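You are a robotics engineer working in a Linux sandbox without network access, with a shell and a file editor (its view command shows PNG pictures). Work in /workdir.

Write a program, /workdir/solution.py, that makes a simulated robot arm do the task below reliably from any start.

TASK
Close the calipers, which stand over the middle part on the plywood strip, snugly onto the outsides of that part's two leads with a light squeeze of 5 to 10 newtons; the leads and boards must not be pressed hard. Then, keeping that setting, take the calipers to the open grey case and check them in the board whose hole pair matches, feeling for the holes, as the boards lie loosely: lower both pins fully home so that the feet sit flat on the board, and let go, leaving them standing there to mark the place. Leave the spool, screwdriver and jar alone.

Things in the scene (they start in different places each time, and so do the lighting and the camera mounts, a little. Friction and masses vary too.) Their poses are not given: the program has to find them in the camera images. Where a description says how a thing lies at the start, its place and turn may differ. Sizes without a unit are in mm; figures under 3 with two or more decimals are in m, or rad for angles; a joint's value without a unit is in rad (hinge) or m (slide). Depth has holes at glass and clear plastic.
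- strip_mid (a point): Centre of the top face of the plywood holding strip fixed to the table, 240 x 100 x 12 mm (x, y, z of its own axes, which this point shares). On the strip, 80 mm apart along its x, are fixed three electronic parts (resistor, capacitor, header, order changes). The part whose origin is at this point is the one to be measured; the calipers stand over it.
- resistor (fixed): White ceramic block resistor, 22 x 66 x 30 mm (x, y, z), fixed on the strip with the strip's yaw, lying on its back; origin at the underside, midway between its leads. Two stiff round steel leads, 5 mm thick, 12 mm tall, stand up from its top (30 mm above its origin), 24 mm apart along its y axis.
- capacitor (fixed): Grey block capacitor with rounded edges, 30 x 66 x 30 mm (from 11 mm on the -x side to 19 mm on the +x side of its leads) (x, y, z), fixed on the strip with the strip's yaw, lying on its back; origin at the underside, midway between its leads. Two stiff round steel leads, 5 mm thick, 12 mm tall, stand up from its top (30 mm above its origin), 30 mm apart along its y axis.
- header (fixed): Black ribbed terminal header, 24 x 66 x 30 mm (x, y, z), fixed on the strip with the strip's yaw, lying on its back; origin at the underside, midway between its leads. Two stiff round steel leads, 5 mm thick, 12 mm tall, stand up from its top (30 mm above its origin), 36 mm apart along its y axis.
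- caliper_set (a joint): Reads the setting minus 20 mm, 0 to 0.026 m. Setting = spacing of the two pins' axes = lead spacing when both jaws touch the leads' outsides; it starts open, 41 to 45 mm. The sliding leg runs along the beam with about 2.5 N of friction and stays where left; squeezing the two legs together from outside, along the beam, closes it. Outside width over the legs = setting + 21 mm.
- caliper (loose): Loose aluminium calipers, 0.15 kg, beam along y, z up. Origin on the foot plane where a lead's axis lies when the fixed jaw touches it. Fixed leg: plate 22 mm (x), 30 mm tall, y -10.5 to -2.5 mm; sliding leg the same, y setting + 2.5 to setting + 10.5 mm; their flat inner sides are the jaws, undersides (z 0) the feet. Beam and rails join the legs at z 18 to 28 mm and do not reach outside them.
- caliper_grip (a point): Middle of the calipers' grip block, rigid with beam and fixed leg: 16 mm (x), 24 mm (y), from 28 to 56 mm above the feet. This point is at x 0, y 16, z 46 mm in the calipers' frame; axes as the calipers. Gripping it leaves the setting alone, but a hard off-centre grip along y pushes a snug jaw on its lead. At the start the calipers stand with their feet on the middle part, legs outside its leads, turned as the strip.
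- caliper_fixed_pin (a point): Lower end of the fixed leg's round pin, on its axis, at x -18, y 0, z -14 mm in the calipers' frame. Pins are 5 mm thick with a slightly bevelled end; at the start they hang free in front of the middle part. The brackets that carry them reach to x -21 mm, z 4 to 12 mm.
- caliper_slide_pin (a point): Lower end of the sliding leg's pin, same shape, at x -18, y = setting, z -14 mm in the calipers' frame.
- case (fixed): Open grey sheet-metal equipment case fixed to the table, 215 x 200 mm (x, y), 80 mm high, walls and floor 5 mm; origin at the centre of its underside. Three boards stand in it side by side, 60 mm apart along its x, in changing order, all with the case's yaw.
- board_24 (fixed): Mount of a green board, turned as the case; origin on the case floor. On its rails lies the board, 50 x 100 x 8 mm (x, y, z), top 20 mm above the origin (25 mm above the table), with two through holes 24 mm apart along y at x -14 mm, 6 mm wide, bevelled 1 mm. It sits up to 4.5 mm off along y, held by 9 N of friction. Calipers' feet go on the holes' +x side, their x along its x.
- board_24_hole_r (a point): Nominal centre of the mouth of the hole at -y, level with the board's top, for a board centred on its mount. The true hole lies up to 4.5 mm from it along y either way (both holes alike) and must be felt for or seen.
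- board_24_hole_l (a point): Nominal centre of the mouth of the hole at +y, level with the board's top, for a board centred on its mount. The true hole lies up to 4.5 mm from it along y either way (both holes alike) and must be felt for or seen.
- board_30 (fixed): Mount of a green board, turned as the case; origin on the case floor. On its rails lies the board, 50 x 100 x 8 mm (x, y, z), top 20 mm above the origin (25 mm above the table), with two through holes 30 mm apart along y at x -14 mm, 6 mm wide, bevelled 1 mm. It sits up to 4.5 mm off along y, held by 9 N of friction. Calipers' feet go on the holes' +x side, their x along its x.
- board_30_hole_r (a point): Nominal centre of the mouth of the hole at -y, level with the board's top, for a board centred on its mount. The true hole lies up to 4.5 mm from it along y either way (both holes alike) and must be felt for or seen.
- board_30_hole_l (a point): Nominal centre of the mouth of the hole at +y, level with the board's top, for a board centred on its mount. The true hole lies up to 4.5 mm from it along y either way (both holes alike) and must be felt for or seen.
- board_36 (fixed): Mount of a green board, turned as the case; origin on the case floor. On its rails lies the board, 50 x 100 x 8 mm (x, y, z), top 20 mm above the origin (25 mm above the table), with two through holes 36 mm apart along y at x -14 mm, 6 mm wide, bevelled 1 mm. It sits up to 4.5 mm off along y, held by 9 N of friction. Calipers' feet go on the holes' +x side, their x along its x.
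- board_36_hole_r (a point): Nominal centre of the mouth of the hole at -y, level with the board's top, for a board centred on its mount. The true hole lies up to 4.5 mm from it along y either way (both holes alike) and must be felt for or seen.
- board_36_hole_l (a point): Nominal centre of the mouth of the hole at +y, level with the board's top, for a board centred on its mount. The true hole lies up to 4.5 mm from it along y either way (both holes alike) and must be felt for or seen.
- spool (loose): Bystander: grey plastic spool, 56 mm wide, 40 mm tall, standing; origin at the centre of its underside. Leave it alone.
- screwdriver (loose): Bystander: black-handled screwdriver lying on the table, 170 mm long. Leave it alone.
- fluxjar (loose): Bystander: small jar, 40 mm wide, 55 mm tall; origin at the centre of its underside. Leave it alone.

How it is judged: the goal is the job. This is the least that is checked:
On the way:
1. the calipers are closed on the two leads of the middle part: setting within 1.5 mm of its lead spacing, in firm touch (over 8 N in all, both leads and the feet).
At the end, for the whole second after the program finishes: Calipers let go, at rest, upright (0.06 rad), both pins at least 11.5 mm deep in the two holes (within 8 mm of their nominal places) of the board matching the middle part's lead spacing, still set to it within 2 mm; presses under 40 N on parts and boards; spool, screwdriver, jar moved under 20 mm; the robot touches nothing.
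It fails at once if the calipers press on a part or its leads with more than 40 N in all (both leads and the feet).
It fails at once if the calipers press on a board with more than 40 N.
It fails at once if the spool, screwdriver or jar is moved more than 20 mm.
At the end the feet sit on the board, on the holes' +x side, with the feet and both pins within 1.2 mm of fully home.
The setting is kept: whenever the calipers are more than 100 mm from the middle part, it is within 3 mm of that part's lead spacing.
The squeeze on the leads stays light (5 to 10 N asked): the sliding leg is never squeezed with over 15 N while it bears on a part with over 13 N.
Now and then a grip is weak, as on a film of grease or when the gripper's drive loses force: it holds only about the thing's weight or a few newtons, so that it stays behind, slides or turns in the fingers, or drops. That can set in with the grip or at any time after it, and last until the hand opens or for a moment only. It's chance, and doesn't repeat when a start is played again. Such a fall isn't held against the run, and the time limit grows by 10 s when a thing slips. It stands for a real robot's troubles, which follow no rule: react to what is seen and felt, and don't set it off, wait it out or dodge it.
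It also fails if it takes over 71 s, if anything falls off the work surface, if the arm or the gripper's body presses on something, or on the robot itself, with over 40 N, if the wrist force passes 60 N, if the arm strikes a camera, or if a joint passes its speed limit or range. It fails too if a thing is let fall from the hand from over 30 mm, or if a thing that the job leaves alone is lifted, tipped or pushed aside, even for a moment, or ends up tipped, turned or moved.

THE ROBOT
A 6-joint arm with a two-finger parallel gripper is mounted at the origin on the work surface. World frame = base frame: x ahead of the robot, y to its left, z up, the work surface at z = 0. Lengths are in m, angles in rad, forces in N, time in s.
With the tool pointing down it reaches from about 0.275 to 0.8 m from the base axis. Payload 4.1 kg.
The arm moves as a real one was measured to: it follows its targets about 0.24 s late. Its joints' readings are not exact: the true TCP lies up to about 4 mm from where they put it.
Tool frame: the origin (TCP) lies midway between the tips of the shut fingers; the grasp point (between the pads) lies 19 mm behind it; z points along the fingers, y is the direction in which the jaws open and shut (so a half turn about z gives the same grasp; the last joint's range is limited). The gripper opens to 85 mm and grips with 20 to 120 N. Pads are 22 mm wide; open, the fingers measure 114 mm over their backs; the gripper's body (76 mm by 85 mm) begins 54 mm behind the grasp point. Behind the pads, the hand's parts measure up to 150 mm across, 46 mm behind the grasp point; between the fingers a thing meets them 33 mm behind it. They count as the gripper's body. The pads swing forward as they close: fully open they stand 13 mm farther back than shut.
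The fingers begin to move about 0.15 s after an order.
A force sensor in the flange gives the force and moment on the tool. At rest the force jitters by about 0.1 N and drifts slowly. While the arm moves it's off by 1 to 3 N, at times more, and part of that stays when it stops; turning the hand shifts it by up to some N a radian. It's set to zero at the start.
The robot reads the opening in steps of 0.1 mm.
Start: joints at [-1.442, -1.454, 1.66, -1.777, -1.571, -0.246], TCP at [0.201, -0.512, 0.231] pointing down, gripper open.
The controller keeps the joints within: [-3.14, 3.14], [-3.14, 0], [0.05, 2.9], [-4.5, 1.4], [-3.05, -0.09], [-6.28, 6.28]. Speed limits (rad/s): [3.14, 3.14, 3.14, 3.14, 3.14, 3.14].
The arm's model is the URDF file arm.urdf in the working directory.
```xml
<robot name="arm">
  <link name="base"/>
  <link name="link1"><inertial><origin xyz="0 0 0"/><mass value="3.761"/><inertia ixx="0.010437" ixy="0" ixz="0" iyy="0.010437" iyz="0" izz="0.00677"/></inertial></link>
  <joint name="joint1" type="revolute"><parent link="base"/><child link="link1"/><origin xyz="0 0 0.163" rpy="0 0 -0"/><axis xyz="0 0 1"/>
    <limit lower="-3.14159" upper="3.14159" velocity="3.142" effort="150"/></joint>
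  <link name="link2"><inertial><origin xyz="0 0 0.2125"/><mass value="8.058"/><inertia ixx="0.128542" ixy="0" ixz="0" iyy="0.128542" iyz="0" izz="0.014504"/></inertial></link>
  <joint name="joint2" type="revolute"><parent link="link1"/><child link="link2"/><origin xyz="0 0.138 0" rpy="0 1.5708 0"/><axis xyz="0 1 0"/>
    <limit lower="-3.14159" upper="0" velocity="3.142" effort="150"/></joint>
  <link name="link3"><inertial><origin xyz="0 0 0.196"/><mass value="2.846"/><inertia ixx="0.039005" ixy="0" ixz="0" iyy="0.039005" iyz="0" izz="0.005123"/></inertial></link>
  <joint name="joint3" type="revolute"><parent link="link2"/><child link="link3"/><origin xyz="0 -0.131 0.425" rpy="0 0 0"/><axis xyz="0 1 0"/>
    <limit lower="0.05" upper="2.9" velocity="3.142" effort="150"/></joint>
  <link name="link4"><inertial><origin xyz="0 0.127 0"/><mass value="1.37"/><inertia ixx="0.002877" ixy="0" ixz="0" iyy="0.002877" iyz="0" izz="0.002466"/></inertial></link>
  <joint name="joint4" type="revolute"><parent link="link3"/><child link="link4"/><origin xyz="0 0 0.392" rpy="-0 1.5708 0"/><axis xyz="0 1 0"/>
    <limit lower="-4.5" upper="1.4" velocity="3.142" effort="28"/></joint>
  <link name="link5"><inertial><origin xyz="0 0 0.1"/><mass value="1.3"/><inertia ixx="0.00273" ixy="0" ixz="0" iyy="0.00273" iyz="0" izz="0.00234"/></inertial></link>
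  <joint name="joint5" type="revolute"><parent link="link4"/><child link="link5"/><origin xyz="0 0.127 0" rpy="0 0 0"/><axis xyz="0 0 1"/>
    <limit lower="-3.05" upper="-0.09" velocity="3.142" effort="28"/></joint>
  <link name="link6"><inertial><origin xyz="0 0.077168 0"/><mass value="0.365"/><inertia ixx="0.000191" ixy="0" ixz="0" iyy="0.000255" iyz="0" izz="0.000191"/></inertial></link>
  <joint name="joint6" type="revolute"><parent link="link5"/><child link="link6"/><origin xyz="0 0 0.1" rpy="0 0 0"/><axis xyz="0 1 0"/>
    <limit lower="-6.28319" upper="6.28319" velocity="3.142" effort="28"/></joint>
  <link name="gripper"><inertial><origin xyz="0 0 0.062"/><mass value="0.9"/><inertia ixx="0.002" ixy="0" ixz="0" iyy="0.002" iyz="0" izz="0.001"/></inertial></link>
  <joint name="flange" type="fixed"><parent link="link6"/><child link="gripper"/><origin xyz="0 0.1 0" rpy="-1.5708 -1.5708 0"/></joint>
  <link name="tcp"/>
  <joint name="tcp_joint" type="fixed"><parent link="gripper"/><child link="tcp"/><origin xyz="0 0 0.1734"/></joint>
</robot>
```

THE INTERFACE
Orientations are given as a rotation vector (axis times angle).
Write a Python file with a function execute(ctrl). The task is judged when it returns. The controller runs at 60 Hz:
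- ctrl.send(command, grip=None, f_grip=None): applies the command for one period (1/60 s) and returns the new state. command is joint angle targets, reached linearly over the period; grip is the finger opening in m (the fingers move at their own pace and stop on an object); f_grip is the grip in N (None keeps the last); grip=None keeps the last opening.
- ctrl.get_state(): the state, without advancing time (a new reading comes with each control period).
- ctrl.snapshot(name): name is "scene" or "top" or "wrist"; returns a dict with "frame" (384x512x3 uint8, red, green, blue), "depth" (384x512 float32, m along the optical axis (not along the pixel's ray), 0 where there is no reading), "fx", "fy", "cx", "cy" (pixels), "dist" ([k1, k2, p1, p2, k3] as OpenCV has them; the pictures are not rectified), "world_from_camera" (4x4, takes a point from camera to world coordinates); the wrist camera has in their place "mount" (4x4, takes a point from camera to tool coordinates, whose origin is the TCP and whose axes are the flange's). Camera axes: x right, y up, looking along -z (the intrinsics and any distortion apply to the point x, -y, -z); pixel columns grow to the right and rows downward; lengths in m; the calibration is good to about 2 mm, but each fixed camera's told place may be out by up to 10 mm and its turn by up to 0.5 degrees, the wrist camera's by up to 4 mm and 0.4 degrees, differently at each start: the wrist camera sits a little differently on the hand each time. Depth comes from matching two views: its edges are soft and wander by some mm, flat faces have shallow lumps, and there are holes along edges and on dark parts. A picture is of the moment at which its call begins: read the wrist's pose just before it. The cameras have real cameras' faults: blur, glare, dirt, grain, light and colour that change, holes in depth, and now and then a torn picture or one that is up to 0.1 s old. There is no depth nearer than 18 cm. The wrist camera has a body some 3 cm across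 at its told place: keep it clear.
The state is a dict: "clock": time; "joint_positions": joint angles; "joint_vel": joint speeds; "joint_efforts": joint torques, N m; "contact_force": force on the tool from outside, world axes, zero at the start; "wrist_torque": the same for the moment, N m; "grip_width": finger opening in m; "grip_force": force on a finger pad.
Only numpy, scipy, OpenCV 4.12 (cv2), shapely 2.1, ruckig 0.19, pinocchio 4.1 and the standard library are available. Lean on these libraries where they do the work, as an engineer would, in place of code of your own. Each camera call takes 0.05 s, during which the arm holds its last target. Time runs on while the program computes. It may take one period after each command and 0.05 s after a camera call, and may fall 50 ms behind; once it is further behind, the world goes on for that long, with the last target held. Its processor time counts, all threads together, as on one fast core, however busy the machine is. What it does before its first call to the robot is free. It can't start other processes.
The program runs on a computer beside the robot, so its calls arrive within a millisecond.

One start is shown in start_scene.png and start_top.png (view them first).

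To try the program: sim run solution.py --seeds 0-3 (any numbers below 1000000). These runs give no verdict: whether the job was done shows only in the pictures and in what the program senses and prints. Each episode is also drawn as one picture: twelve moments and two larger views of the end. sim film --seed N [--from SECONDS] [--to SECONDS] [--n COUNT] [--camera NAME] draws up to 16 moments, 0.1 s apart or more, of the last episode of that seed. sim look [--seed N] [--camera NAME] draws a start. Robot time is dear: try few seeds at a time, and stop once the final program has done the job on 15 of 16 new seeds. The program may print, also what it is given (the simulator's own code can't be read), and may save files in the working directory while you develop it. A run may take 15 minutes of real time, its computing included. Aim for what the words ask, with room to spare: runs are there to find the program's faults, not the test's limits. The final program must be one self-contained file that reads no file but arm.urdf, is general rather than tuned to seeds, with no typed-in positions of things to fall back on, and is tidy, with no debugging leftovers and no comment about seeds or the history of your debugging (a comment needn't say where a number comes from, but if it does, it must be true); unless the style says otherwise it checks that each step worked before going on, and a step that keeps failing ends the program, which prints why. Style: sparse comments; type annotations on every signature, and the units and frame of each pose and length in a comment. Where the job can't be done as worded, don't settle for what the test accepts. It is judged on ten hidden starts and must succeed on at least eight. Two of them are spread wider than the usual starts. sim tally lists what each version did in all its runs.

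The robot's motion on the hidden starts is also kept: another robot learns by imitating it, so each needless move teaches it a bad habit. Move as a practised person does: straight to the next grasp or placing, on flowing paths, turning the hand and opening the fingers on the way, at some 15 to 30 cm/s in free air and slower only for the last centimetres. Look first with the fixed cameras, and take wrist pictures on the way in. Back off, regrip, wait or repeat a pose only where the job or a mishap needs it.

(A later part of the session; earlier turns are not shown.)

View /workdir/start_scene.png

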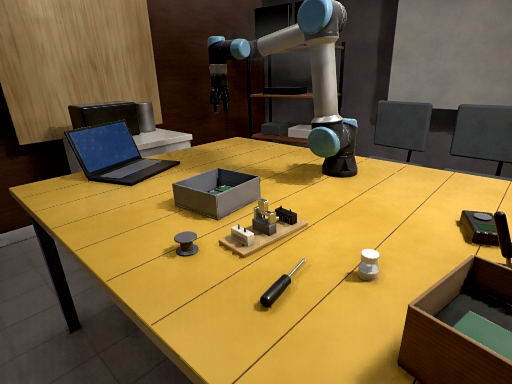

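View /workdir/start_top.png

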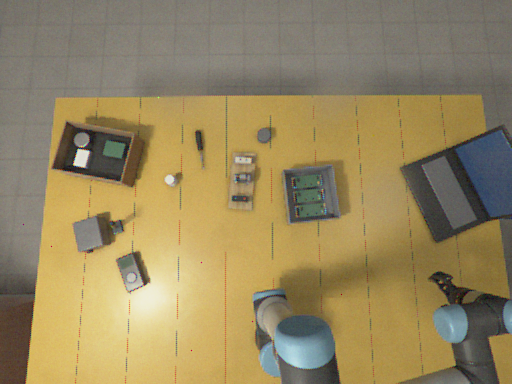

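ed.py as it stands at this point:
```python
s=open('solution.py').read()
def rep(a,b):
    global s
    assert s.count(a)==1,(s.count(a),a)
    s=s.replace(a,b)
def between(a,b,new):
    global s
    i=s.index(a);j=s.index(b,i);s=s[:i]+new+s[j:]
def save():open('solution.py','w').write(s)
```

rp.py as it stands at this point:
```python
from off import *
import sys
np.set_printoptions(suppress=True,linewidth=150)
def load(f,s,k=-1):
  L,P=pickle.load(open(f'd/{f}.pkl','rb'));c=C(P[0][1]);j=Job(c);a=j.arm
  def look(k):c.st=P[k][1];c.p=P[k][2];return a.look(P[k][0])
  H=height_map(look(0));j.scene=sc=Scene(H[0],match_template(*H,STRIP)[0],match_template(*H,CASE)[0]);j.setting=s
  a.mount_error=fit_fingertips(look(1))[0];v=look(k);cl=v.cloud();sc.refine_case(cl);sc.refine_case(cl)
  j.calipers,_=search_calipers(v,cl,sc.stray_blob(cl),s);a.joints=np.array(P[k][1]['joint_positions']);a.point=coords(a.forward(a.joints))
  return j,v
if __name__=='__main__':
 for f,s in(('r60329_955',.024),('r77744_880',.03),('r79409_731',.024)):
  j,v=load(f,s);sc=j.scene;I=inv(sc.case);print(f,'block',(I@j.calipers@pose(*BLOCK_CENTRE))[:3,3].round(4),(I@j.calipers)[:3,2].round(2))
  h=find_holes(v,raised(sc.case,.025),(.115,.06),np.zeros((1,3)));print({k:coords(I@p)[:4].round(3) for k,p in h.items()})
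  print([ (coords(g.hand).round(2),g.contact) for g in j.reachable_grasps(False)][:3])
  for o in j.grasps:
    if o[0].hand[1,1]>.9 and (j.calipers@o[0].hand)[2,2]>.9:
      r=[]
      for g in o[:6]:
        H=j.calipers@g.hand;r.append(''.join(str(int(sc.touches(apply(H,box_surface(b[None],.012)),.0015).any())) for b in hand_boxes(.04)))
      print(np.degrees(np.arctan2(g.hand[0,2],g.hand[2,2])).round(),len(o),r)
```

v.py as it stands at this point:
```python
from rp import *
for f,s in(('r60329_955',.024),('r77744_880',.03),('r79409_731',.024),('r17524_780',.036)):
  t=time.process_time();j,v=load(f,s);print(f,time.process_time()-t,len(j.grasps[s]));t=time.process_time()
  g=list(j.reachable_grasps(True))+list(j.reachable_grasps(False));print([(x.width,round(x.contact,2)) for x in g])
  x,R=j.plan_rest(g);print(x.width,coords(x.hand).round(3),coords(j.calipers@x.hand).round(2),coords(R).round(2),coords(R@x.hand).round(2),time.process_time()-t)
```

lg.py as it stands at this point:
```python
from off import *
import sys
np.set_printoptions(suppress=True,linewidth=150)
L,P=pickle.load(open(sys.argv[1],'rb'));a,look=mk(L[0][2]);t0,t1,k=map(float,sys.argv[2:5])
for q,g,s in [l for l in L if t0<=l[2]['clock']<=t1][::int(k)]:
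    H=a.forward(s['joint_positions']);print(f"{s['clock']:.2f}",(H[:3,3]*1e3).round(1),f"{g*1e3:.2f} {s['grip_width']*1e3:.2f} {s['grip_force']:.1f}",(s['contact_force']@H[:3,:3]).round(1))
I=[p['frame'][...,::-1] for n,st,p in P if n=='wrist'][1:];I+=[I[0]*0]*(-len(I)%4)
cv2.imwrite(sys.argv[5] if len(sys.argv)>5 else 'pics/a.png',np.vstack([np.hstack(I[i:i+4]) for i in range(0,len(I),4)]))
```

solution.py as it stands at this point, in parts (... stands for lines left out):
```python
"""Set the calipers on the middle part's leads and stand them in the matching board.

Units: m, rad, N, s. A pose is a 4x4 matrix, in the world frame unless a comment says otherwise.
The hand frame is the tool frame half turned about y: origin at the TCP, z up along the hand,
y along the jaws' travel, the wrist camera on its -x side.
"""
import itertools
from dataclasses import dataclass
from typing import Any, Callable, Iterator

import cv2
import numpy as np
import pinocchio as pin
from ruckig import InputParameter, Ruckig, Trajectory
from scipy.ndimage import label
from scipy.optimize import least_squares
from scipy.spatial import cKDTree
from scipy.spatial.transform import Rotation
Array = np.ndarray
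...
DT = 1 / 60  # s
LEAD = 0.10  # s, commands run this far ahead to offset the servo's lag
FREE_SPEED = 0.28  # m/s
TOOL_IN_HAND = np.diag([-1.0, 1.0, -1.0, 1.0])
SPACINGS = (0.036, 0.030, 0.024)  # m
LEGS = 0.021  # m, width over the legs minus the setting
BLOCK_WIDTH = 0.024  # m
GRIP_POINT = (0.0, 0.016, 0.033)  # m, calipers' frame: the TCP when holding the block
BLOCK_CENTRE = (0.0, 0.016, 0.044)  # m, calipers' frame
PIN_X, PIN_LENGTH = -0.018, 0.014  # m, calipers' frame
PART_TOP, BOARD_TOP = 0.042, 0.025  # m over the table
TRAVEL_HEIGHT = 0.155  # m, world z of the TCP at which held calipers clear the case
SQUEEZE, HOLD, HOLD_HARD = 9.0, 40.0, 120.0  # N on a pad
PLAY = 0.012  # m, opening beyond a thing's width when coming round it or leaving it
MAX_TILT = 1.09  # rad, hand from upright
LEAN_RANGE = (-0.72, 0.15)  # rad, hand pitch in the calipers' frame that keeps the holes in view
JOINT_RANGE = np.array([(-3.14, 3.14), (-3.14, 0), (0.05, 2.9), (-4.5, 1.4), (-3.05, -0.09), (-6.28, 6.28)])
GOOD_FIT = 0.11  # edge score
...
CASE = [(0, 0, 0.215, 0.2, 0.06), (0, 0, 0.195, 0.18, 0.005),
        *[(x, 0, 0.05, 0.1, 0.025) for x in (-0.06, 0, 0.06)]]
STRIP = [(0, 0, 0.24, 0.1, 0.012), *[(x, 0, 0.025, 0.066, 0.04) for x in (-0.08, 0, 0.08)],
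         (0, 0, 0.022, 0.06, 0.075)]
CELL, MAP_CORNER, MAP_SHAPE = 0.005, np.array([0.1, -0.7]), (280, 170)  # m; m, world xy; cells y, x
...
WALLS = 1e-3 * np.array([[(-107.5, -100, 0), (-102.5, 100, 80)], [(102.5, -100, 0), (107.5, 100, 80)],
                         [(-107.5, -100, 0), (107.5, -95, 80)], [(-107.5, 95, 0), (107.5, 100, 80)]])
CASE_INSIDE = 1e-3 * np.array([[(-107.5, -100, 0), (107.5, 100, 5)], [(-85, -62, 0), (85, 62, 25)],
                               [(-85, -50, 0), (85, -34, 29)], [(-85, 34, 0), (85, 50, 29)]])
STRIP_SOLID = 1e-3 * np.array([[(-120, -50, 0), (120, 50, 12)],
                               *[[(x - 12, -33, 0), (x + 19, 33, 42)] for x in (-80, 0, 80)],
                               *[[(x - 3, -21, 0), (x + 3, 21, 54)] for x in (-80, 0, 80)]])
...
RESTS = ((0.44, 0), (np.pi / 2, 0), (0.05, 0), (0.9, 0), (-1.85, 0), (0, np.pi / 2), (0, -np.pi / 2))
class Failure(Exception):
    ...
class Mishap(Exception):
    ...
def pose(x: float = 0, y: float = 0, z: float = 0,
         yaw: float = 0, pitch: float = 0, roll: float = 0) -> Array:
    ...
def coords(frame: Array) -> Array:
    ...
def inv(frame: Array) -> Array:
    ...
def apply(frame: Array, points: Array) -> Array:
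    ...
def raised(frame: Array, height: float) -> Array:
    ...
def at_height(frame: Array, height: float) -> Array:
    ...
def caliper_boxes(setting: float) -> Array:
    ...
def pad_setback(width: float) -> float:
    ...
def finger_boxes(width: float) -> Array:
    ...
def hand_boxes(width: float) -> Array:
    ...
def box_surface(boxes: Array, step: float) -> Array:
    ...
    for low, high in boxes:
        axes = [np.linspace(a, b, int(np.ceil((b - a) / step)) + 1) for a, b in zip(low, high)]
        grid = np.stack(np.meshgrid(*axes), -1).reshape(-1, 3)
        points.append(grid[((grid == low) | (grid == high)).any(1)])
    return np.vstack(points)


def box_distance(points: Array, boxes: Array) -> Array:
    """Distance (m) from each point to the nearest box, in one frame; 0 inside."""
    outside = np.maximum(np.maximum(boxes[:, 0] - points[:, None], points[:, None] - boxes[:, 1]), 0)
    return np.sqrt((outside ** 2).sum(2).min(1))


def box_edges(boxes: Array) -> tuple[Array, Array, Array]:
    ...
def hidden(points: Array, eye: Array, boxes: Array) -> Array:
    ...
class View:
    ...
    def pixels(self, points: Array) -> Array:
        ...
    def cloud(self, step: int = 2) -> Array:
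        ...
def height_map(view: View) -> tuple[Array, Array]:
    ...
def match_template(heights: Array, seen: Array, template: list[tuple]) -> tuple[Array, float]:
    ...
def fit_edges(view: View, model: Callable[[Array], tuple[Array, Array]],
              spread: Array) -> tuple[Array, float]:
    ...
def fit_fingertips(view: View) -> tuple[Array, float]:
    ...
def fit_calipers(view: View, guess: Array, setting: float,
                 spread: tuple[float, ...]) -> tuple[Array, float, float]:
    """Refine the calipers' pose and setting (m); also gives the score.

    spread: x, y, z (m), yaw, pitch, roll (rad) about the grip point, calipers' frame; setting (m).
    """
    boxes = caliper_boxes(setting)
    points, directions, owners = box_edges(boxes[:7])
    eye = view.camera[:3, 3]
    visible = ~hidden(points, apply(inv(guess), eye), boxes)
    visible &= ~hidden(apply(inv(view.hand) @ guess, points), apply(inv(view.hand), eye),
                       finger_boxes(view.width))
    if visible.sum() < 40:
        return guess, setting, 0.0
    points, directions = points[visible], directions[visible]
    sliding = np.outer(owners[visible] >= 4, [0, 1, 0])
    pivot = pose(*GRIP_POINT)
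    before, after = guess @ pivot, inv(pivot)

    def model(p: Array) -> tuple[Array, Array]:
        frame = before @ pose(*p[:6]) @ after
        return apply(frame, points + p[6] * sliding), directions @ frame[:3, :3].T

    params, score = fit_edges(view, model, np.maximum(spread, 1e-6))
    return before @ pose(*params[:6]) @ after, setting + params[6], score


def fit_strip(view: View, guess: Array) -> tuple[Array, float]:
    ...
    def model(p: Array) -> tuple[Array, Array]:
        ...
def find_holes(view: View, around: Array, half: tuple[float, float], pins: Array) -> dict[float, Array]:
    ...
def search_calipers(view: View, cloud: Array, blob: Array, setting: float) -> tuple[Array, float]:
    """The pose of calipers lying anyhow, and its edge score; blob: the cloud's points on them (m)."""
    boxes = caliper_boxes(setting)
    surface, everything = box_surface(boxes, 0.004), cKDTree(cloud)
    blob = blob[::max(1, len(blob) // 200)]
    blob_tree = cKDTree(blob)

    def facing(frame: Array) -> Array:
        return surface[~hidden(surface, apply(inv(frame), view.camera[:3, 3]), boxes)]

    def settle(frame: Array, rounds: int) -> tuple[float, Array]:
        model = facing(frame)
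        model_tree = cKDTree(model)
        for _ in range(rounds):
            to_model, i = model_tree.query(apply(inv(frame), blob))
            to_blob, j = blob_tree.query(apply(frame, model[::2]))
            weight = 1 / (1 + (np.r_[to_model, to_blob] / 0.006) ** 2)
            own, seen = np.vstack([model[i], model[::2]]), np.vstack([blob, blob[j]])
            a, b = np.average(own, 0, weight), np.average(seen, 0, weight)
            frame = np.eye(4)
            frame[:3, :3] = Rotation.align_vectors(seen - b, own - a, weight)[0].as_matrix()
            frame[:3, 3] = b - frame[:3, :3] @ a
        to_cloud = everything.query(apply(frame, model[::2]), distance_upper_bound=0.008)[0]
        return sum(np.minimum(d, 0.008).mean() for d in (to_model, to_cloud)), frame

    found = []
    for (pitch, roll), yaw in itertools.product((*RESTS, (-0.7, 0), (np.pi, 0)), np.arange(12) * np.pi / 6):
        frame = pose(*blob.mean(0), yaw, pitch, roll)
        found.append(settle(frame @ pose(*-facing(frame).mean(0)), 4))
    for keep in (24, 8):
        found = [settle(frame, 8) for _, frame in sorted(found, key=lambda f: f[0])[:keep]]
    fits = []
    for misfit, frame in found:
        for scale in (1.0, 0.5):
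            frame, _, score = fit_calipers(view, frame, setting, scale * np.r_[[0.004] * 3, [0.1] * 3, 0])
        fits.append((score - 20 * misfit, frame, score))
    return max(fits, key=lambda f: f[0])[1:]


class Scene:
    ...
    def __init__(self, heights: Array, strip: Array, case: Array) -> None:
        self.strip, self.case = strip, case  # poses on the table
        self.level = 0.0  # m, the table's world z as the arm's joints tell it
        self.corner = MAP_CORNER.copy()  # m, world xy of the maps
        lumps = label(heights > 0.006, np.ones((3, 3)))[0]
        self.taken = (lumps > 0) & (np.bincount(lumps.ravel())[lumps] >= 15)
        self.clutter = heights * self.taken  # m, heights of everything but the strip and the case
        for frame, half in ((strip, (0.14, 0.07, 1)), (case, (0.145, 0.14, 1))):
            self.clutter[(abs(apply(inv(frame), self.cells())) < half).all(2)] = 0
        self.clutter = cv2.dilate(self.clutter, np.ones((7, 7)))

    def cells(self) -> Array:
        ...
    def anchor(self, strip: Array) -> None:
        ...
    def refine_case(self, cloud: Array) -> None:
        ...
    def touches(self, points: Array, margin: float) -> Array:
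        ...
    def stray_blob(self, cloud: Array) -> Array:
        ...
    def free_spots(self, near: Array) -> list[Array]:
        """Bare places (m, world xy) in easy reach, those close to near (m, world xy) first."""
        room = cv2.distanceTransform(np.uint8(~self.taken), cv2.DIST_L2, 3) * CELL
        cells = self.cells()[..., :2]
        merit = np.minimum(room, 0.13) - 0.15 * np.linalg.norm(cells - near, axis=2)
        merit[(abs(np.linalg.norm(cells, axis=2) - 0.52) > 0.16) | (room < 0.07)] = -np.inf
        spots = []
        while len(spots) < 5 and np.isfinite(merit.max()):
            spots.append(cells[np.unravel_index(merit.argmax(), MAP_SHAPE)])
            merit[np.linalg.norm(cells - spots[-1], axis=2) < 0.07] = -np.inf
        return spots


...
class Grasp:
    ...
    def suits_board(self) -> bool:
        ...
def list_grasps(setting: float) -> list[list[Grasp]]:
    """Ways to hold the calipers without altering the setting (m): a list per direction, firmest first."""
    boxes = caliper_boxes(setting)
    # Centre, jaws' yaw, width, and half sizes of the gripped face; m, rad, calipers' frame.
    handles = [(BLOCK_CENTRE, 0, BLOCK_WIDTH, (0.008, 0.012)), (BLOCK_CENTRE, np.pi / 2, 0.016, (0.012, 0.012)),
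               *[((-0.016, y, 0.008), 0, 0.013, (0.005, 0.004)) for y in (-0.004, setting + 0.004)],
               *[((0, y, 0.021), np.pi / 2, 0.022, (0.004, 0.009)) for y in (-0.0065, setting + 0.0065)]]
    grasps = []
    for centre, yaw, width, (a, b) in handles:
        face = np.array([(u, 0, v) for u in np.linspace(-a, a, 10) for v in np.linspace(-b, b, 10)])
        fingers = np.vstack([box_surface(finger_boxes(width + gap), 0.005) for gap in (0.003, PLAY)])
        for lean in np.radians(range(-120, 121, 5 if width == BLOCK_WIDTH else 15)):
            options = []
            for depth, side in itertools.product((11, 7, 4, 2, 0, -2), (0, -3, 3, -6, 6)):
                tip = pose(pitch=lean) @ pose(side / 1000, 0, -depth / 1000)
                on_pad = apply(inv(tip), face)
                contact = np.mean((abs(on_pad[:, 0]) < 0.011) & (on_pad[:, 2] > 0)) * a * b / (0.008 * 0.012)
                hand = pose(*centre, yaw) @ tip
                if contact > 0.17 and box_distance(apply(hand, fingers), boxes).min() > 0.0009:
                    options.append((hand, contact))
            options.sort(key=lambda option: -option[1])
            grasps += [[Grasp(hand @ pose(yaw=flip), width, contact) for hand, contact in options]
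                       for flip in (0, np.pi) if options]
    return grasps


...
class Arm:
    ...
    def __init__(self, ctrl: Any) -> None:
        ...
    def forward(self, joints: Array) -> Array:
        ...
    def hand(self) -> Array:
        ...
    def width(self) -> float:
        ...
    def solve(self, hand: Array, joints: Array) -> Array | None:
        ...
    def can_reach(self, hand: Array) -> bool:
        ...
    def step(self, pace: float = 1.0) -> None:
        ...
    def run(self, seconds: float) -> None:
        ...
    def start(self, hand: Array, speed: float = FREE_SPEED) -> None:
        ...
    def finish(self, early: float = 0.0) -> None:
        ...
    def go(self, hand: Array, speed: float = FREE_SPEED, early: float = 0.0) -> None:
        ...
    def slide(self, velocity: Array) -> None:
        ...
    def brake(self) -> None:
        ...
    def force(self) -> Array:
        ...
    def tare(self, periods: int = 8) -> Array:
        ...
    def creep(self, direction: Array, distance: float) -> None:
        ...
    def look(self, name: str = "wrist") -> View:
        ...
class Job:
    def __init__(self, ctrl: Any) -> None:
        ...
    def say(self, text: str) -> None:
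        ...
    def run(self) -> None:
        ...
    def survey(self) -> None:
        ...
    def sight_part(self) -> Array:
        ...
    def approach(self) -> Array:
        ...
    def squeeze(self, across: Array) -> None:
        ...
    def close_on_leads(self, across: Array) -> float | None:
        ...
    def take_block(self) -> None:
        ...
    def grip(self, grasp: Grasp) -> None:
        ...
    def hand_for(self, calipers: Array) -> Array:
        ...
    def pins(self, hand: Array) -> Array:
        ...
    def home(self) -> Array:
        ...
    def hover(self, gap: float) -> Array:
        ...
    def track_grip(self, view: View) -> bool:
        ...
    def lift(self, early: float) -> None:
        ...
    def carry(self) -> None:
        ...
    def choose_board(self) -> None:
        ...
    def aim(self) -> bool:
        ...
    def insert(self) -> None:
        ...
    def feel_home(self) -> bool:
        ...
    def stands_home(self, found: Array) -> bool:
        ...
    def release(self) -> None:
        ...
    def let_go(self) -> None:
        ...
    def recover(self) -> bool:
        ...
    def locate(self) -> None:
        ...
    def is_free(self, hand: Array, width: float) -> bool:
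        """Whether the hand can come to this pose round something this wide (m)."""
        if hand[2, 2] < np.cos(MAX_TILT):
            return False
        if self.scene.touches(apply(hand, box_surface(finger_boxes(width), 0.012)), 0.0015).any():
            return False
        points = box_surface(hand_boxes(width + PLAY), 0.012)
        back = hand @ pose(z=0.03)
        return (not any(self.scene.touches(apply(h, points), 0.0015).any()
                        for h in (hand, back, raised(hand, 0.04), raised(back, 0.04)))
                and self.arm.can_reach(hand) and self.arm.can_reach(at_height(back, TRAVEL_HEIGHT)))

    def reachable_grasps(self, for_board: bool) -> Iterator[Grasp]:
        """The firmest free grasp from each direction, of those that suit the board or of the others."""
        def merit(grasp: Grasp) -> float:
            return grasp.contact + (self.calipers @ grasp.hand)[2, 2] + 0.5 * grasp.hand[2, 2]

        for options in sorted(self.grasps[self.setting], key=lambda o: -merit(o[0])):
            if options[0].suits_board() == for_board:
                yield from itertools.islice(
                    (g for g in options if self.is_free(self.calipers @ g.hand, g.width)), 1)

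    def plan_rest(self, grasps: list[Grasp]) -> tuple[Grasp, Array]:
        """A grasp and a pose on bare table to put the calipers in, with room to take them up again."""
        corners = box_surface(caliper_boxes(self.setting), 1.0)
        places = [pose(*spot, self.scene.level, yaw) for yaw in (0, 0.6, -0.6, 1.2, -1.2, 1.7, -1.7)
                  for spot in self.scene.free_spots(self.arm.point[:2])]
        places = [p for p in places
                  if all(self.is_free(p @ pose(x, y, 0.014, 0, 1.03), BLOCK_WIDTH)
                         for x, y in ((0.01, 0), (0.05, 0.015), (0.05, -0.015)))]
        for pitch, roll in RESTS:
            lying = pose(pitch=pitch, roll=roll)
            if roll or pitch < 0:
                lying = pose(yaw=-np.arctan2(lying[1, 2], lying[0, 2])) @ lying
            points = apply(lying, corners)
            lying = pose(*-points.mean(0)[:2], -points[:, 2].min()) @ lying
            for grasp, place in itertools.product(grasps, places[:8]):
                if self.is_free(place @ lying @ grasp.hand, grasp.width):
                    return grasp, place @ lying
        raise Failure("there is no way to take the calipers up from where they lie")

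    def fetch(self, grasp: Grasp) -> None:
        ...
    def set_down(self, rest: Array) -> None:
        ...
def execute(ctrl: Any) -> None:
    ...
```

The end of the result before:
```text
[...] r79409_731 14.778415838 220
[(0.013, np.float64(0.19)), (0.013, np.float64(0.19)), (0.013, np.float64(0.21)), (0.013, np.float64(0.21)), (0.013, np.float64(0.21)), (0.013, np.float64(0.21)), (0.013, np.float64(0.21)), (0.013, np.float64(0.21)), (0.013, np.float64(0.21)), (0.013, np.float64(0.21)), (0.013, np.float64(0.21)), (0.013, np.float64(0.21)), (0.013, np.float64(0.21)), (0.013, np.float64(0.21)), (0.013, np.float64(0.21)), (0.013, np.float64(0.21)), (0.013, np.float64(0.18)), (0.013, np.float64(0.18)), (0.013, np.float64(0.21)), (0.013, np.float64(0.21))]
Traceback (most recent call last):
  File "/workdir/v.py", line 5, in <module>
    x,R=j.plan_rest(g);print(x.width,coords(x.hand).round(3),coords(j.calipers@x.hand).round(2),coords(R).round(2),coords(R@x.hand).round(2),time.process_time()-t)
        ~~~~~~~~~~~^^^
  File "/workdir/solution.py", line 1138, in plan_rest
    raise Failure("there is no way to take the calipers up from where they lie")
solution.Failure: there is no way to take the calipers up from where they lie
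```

```bash
cd /workdir; wc solution.py; grep -n "^def \|^class \|    def " solution.py | awk '{print $1,$2,$3}' | cut -d'(' -f1 | tr '\n' ';'; python3 - <<'E'
from ed import *
rep("    boxes = caliper_boxes(setting)\n    # Centre","    # Centre")
rep("        fingers = np.vstack([box_surface(finger_boxes(width + gap), 0.005) for gap in (0.003, PLAY)])\n","")
rep("                hand = pose(*centre, yaw) @ tip\n                if contact > 0.17 and box_distance(apply(hand, fingers), boxes).min() > 0.0009:\n                    options.append((hand, contact))","                if contact > 0.17:\n                    options.append((pose(*centre, yaw) @ tip, contact))")
rep('''        for options in sorted(self.grasps''','''        def fits(grasp: Grasp) -> bool:
            hand = self.calipers @ grasp.hand
            if hand[2, 2] < np.cos(MAX_TILT):
                return False
            fingers = apply(grasp.hand, finger_points(grasp.width))
            return (not self.scene.touches(apply(self.calipers, fingers[::5]), 0.0015).any()
                    and box_distance(fingers, boxes).min() > 0.0009 and self.is_free(hand, grasp.width))

        boxes = caliper_boxes(self.setting)
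        for options in sorted(self.grasps''')
rep('''itertools.islice(
                    (g for g in options if self.is_free(self.calipers @ g.hand, g.width)), 1)''','''itertools.islice(filter(fits, options), 1)''')
rep('''        if self.scene.touches(apply(hand, box_surface(finger_boxes(width), 0.012)), 0.0015).any():
            return False
        points = box_surface(hand_boxes(width + PLAY), 0.012)
        back = hand @ pose(z=0.03)
''','''        points, back = hand_points(width), hand @ pose(z=0.03)
''')
rep("def box_distance(",'''@functools.cache
def finger_points(width: float) -> Array:
    """Points (m, hand frame) on the fingers as they close on a thing of this width (m)."""
    return np.vstack([box_surface(finger_boxes(width + gap), 0.006) for gap in (0.003, PLAY)])


@functools.cache
def hand_points(width: float) -> Array:
    """Points (m, hand frame) on the whole hand, opened for a thing of this width (m)."""
    return box_surface(np.vstack([hand_boxes(width + PLAY), finger_boxes(width)[:2]]), 0.012)


def box_distance(''')
rep("import itertools","import functools\nimport itertools")
save()
E
cat > v.py <<'E'
from rp import *
for f,s in(('r79409_731',.024),):
  t=time.process_time();j,v=load(f,s);print(f,time.process_time()-t,len(j.grasps[s]));t=time.process_time();sc=j.scene
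  g=list(j.reachable_grasps(True))+list(j.reachable_grasps(False));print(len(g),time.process_time()-t)
  sp=sc.free_spots(j.arm.point[:2])
  im=np.dstack([sc.taken*255,(sc.clutter>0)*255,sc.taken*0]).astype(np.uint8)
  for p in sp:
    cv2.circle(im,tuple(((p-sc.corner)/CELL).astype(int)),2,(255,255,255))
    print(p,[(int(j.is_free(h,.024)),int(j.arm.can_reach(h))) for yaw in (0, 0.6, -0.6, 1.2, -1.2, 1.7, -1.7) for h in [pose(*p,0,yaw)@pose(.05,0,.014,0,1.03)]])
  cv2.imwrite('pics/a.png',cv2.resize(im,None,fx=3,fy=3,interpolation=0))
E
OMP_NUM_THREADS=1 python3 v.py
```

View /workdir/pics/a.png

```text
 1173  7272 59742 solution.py
63:class Failure;67:class Mishap;73:def pose;81:def coords;87:def inv;91:def apply;95:def raised;99:def at_height;103:def caliper_boxes;115:def pad_setback;120:def finger_boxes;129:def hand_boxes;137:def box_surface;147:def box_distance;153:def box_edges;169:def hidden;180:class View: ;186: def pixels;197: def cloud;207:def height_map;224:def match_template;243:def fit_edges;283:def fit_fingertips;299:def fit_calipers;318: def model;326:def fit_strip;331: def model;339:def find_holes;387:def search_calipers;394: def facing;397: def settle;426:class Scene: ;429: def __init__;440: def cells;445: def anchor;450: def refine_case;459: def touches;469: def stray_blob;481: def free_spots;495:class Grasp: ;500: def suits_board;505:def list_grasps;533:class Arm: ;536: def __init__;551: def forward;556: def hand;560: def width;563: def solve;575: def can_reach;589: def step;607: def run;611: def start;623: def finish;628: def go;632: def slide;637: def brake;643: def force;646: def tare;653: def creep;661: def look;671:class Job: ;672: def __init__;681: def say;684: def run;703: def survey;724: def sight_part;751: def approach;774: def squeeze;804: def close_on_leads;837: def take_block;845: def grip;858: def hand_for;861: def pins;865: def home;872: def hover;876: def track_grip;903: def lift;907: def carry;916: def choose_board;939: def aim;961: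 def insert;975: def feel_home;1009: def stands_home;1012: def release;1024: def let_go;1036: def recover;1057: def locate;1099: def is_free;1111: def reachable_grasps;1113: def merit;1121: def plan_rest;1140: def fetch;1154: def set_down;1166:def execute;r79409_731 2.717256142 268
20 1.0654483319999994
[ 0.5325 -0.4225] [(0, 0), (0, 0), (0, 0), (0, 1), (0, 0), (0, 0), (0, 0)]
[ 0.4625 -0.4425] [(0, 0), (0, 0), (0, 0), (0, 0), (0, 0), (0, 0), (0, 1)]
[ 0.3925 -0.4325] [(1, 1), (0, 0), (0, 0), (0, 0), (0, 0), (0, 0), (1, 1)]
[ 0.2575 -0.2525] [(0, 1), (0, 0), (0, 1), (0, 1), (0, 1), (0, 0), (0, 1)]
[ 0.6775 -0.0425] [(0, 0), (0, 0), (0, 0), (0, 0), (0, 1), (0, 1), (0, 1)]
```

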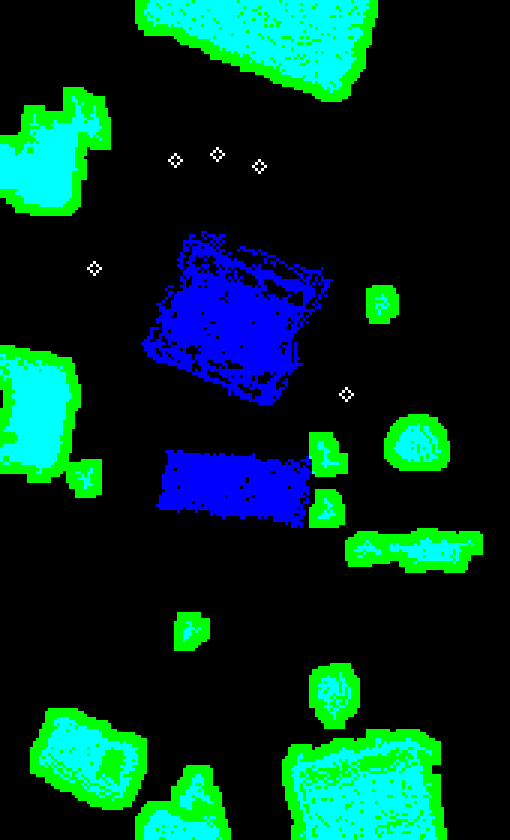

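```bash
cd /workdir; python3 - <<'E'
from ed import *
rep("self.taken = (lumps > 0) & (np.bincount(lumps.ravel())[lumps] >= 15)","self.taken = (lumps > 0) & (np.bincount(lumps.ravel(), heights.ravel() > 0.013)[lumps] >= 8)")
rep("- 0.52) > 0.16) | (room < 0.07)]","- 0.45) > 0.12) | (room < 0.07)]")
rep("len(spots) < 5","len(spots) < 10")
between("        places = [pose(*spot, self.scene.level","        for pitch, roll in RESTS",'''        spots = self.scene.free_spots(self.arm.point[:2])
        places = (pose(*spot, self.scene.level, yaw) for yaw in (0, 0.6, -0.6, 1.2, -1.2) for spot in spots)
        roomy = (p for p in places if all(self.is_free(p @ pose(x, y, 0.014, 0, 0.95), BLOCK_WIDTH)
                                          for x, y in ((0.05, 0.015), (0.05, -0.015), (0.01, 0))))
        places = list(itertools.islice(roomy, 5))
''')
rep("places[:8]","places")
save()
E
cat > v.py <<'E'
from rp import *
for f,s in(('r60329_955',.024),('r77744_880',.03),('r79409_731',.024),('r17524_780',.036)):
  t=time.process_time();j,v=load(f,s);t=time.process_time()
  g=list(j.reachable_grasps(True))+list(j.reachable_grasps(False))
  x,R=j.plan_rest(g);print(x.width,coords(x.hand).round(3),coords(j.calipers@x.hand).round(2),coords(R).round(2),coords(R@x.hand).round(2),time.process_time()-t)
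E
OMP_NUM_THREADS=1 python3 v.py && (cat solution.py harness.txt drop.txt; echo "TAG='b';DELAYS=[(1.2,.3,.027),(1.9,.3,.027),(2.9,.3,.027),(3.8,.3,.027)]") > t.py; sim run t.py --seeds 20-23 | grep -v -E "misfit|fingers \[|close|rise|after|pair|trim"
```

```text
0.013 [-0.006 -0.004  0.002  0.    -1.047 -0.   ] [ 0.61 -0.31  0.04 -0.41  0.43 -0.02] [ 0.49 -0.04  0.01  0.    0.44  0.  ] [ 0.49 -0.04  0.01  0.   -0.61 -0.  ] 1.2886717270000005
0.013 [-0.009 -0.004  0.006  0.    -1.309 -0.   ] [ 0.53 -0.34  0.04 -1.77  0.26 -0.1 ] [ 0.48 -0.08  0.01  0.    1.57  0.  ] [ 0.49 -0.09  0.02  0.    0.26  0.  ] 1.2482273610000005
0.013 [-0.014 -0.004  0.003  0.    -1.047 -0.   ] [ 0.55 -0.16  0.05  0.59  0.52 -0.01] [0.41 0.28 0.01 0.   0.44 0.  ] [ 0.4   0.27  0.01  0.   -0.61 -0.  ] 1.215814096999999
0.024 [ 0.007  0.016  0.042  0.    -1.222 -0.   ] [ 0.65  0.03  0.01 -0.35  0.33 -0.01] [0.48 0.02 0.01 0.   0.44 0.  ] [ 0.5   0.04  0.04  0.   -0.78 -0.  ] 1.8830326470000003
seed 20: ran (42.66 s, 2.71 s of it while the program computed)
  peaks (forces smoothed over 0.04 s; joint_speed as a share of its limit): {'wrist_N': 16.8, 'joint_speed': 0.5}
  printed:
      8.3 s  lead spacing 24 mm, squeezed with 8.9 N
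    HARNESS (3.8, 0.3, 0.027)
    DBG weak 13.325
     13.3 s  DBG grip [ 0.0004 -0.0003 -0.0015 -0.0077  0.0032 -0.0036] 0.23 pad 0
     13.3 s  DBG holes [-0.0008  0.0006  0.0032]
     13.7 s  the calipers slipped out of the fingers
     15.7 s  DBG blob 661
     15.7 s  DBG found [ 0.592 -0.295  0.036 -0.793  1.549 -0.17 ] 0.23
     15.7 s  turning the calipers over on the table
     15.7 s  DBG fetch [ 0.591 -0.3    0.043 -0.625  0.502 -0.004] rel [-0.006 -0.004  0.002  0.    -1.047 -0.   ] 0.21
     20.4 s  DBG rest [ 0.481 -0.043  0.005  0.     0.44   0.   ] hand [ 0.476 -0.047  0.011 -0.    -0.607 -0.   ]
     28.4 s  DBG blob 536
     28.4 s  DBG found [ 0.502 -0.042  0.009 -0.796  1.551 -0.742] 0.21
     28.4 s  DBG fetch [ 0.543 -0.028  0.01  -0.07   0.858 -0.021] rel [-0.001  0.016  0.041  0.    -0.698 -0.   ] 0.48
     36.9 s  DBG grip [-0.0039  0.0007 -0.0029 -0.0036 -0.0155  0.0136] 0.22 pad 42
     36.9 s  the calipers have shifted in the fingers
     36.9 s  DBG holes [ 0.0013 -0.0001  0.    ]
     37.4 s  DBG grip [-0.0004  0.0001  0.0002  0.005   0.0003  0.0005] 0.23 pad 42
     37.4 s  DBG holes [-0.0002  0.0001 -0.0008]
     40.0 s  DBG home gap 0.0022 peak [ 6.7  6.4 16. ] search 0.00 off [0.0006 0.0002]
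     41.3 s  DBG end [-0.0002 -0.      0.0021 -0.0063 -0.015  -0.0146] 0.22
     41.3 s  done: the calipers stand in the matching board
    d/r60329_2283.pkl
seed 21: ran (41.84 s, 2.83 s of it while the program computed)
  peaks (forces smoothed over 0.04 s; joint_speed as a share of its limit): {'wrist_N': 10.34, 'joint_speed': 0.44}
  printed:
      7.9 s  lead spacing 30 mm, squeezed with 8.9 N
    HARNESS (2.9, 0.3, 0.027)
    DBG weak 12.0083
     12.4 s  the calipers slipped out of the fingers
     14.2 s  DBG blob 654
     14.2 s  DBG found [ 0.499 -0.384  0.035  2.894  1.569  2.846] 0.17
     14.2 s  turning the calipers over on the table
     14.2 s  DBG fetch [ 0.498 -0.35   0.043  0.049  0.525  0.001] rel [-0.008  0.034 -0.     0.    -1.047 -0.   ] 0.21
     19.0 s  DBG rest [ 0.48  -0.094  0.006  0.     0.44   0.   ] hand [ 0.473 -0.06   0.01   0.    -0.607 -0.   ]
     27.2 s  DBG blob 537
     27.2 s  DBG found [ 0.504 -0.091  0.009 -0.394  1.562 -0.391] 0.19
     27.2 s  DBG fetch [ 0.543 -0.075  0.013 -0.007  0.864 -0.005] rel [-0.003  0.016  0.039  0.    -0.698 -0.   ] 0.40
     35.7 s  DBG grip [ 0.0012  0.     -0.002   0.0081 -0.0789 -0.0031] 0.27 pad 40
     35.7 s  the calipers have shifted in the fingers
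     35.7 s  DBG holes [-0.0002  0.0001 -0.0089]
     36.4 s  DBG grip [-0.0003  0.0002  0.0004  0.0026 -0.0057  0.006 ] 0.27 pad 40
     36.4 s  DBG holes [-0.0001 -0.      0.0027]
     39.1 s  DBG home gap 0.0005 peak [1.2 1.3 8.1] search 0.00 off [ 0.0004 -0.0002]
     40.4 s  DBG end [ 0.0002 -0.0003  0.0001  0.0067  0.0105 -0.0071] 0.24
     40.4 s  done: the calipers stand in the matching board
    d/r77744_2230.pkl
seed 22: stopped at 91.01 s: out of time (91.01 s, 7.37 s of it while the program computed)
  peaks (forces smoothed over 0.04 s; joint_speed as a share of its limit): {'wrist_N': 33.75, 'joint_speed': 0.64}
  printed:
      7.5 s  lead spacing 24 mm, squeezed with 8.9 N
    HARNESS (1.2, 0.3, 0.027)
    DBG weak 9.925
     10.3 s  the calipers slipped out of the fingers
     11.7 s  DBG blob 564
     13.0 s  DBG blob 613
     13.0 s  DBG found [ 0.457 -0.023  0.021  1.539 -1.275  3.137] 0.21
     13.0 s  turning the calipers over on the table
     13.0 s  DBG fetch [ 0.474  0.02   0.01  -1.608 -0.557  0.002] rel [0.002 0.016 0.045 0.    1.309 0.   ] 0.33
     18.4 s  DBG rest [ 0.432  0.3    0.025  0.    -1.292 -3.142] hand [ 0.475  0.284  0.015  3.141 -0.541  0.   ]
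    DBG weak 18.6083
     18.8 s  the calipers slipped out of the fingers
     21.9 s  DBG blob 604
     21.9 s  DBG found [ 0.456 -0.022  0.021  1.525 -1.251 -3.123] 0.22
     21.9 s  turning the calipers over on the table
     21.9 s  DBG fetch [ 0.473  0.018  0.01  -1.594 -0.582 -0.007] rel [0.003 0.016 0.042 0.    1.309 0.   ] 0.30
     27.2 s  DBG rest [ 0.452  0.305  0.025  0.    -1.292 -3.142] hand [ 0.493  0.289  0.016  3.142 -0.541  0.   ]
     38.7 s  DBG blob 627
     38.7 s  DBG found [ 4.520e-01  3.040e-01  1.900e-02  1.000e-03 -1.302e+00 -3.114e+00] 0.20
     38.7 s  turning the calipers over on the table
     38.7 s  DBG fetch [ 0.492  0.289  0.013  3.177 -0.879 -0.011] rel [0.005 0.016 0.04  0.    0.96  0.   ] 0.22
     44.7 s  DBG rest [0.42  0.275 0.014 0.    0.05  0.   ] hand [ 0.427  0.291  0.054 -0.     1.01  -0.   ]
    DBG weak 44.8833
     45.1 s  the calipers slipped out of the fingers
     48.7 s  DBG blob 606
     48.7 s  DBG found [ 0.452  0.304  0.019  0.056 -1.299  3.132] 0.21
     48.7 s  turning the calipers over on the table
     48.7 s  DBG fetch [ 0.493  0.29   0.014  3.186 -0.882  0.004] rel [0.005 0.016 0.04  0.    0.96  0.   ] 0.22
     54.5 s  DBG rest [0.42  0.275 0.014 0.    0.05  0.   ] hand [ 0.427  0.291  0.054 -0.     1.01  -0.   ]
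     61.3 s  DBG stayed [-0.0003  0.0056  0.001  -0.0255  0.0033  0.0212] 0.05
     63.6 s  DBG blob 572
     63.6 s  DBG found [ 0.444  0.28   0.008  0.04   1.552 -0.06 ] 0.20
     63.6 s  DBG fetch [ 0.481  0.3    0.012  0.099  0.854 -0.002] rel [-0.003  0.016  0.039  0.    -0.698 -0.   ] 0.40
     72.1 s  DBG grip [-0.0044  0.0002 -0.003   0.0107  0.0373  0.0096] 0.26 pad 42
     72.1 s  DBG holes [-0.0009 -0.0001  0.0138]
     73.8 s  DBG grip [-0.0041  0.0002  0.0022  0.0008  0.0284  0.0054] 0.16 pad 42
     80.2 s  DBG home gap 0.0012 peak [ 7.6  1.8 14. ] search 4.98 off [-0.0043 -0.001 ]
     81.5 s  DBG end [-0.0007 -0.0014  0.0048  0.0013  0.0461 -0.0236] 0.10
     81.5 s  DBG end [-0.0009 -0.0011  0.0045  0.0238  0.0115 -0.0333] 0.09
     81.6 s  DBG end [-0.0009 -0.0014  0.0058  0.0047 -0.041  -0.0059] 0.09
     81.6 s  the calipers do not stand in the holes
     81.8 s  DBG stayed [-0.0031 -0.0004 -0.0007 -0.0147  0.0238 -0.0121] 0.14
     83.7 s  DBG blob 484
     83.7 s  DBG found [ 0.542 -0.152  0.021  0.384  0.018 -0.029] 0.25
     83.7 s  DBG fetch [ 0.538 -0.136  0.054  0.389 -0.156 -0.029] rel [ 0.002  0.016  0.033  0.    -0.175 -0.   ] 0.92
     88.5 s  DBG grip [ 0.0003 -0.0007  0.0035 -0.0134  0.0182 -0.0106] 0.17 pad 40
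     88.5 s  DBG holes [ 0.0002 -0.0001 -0.0126]
     90.8 s  DBG grip [-0.0012  0.0004  0.0022  0.0041  0.0149  0.0097] 0.18 pad 41
    d/r79409_4952.pkl
seed 23: ran (26.36 s, 0.99 s of it while the program computed)
  peaks (forces smoothed over 0.04 s; joint_speed as a share of its limit): {'wrist_N': 7.5, 'joint_speed': 0.47}
  printed:
      7.0 s  lead spacing 36 mm, squeezed with 8.9 N
    HARNESS (1.9, 0.3, 0.027)
    DBG weak 10.0417
     10.6 s  the calipers slipped out of the fingers
     12.2 s  DBG blob 667
     12.2 s  DBG found [ 0.608 -0.129  0.031 -1.563  1.475  0.19 ] 0.25
     12.2 s  DBG fetch [ 0.616 -0.172  0.037 -1.735  0.778  0.025] rel [-0.002  0.016  0.042  0.    -0.698 -0.   ] 0.40
     20.3 s  DBG grip [-0.0007 -0.0002 -0.0002 -0.0102 -0.059  -0.0066] 0.27 pad 41
     20.3 s  the calipers have shifted in the fingers
     20.3 s  DBG holes [-0.0005 -0.0004 -0.0016]
     21.0 s  DBG grip [ 0.0006 -0.0002 -0.0004 -0.0075  0.0037 -0.0039] 0.27 pad 41
     21.0 s  DBG holes [-0.0001  0.0001 -0.0014]
     23.7 s  DBG home gap 0.0007 peak [2.8 1.8 9. ] search 0.00 off [ 0.0004 -0.0001]
     25.0 s  DBG end [-0.0001 -0.0001  0.0009  0.0035 -0.0092  0.0013] 0.24
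     25.0 s  done: the calipers stand in the matching board
    d/r17524_1414.pkl
seed 20 drawn, picture: /workdir/pics/film_23_20.png
seed 21 drawn, picture: /workdir/pics/film_23_21.png
seed 22 drawn, picture: /workdir/pics/film_23_22.png
seed 23 drawn, picture: /workdir/pics/film_23_23.png
4 run
```

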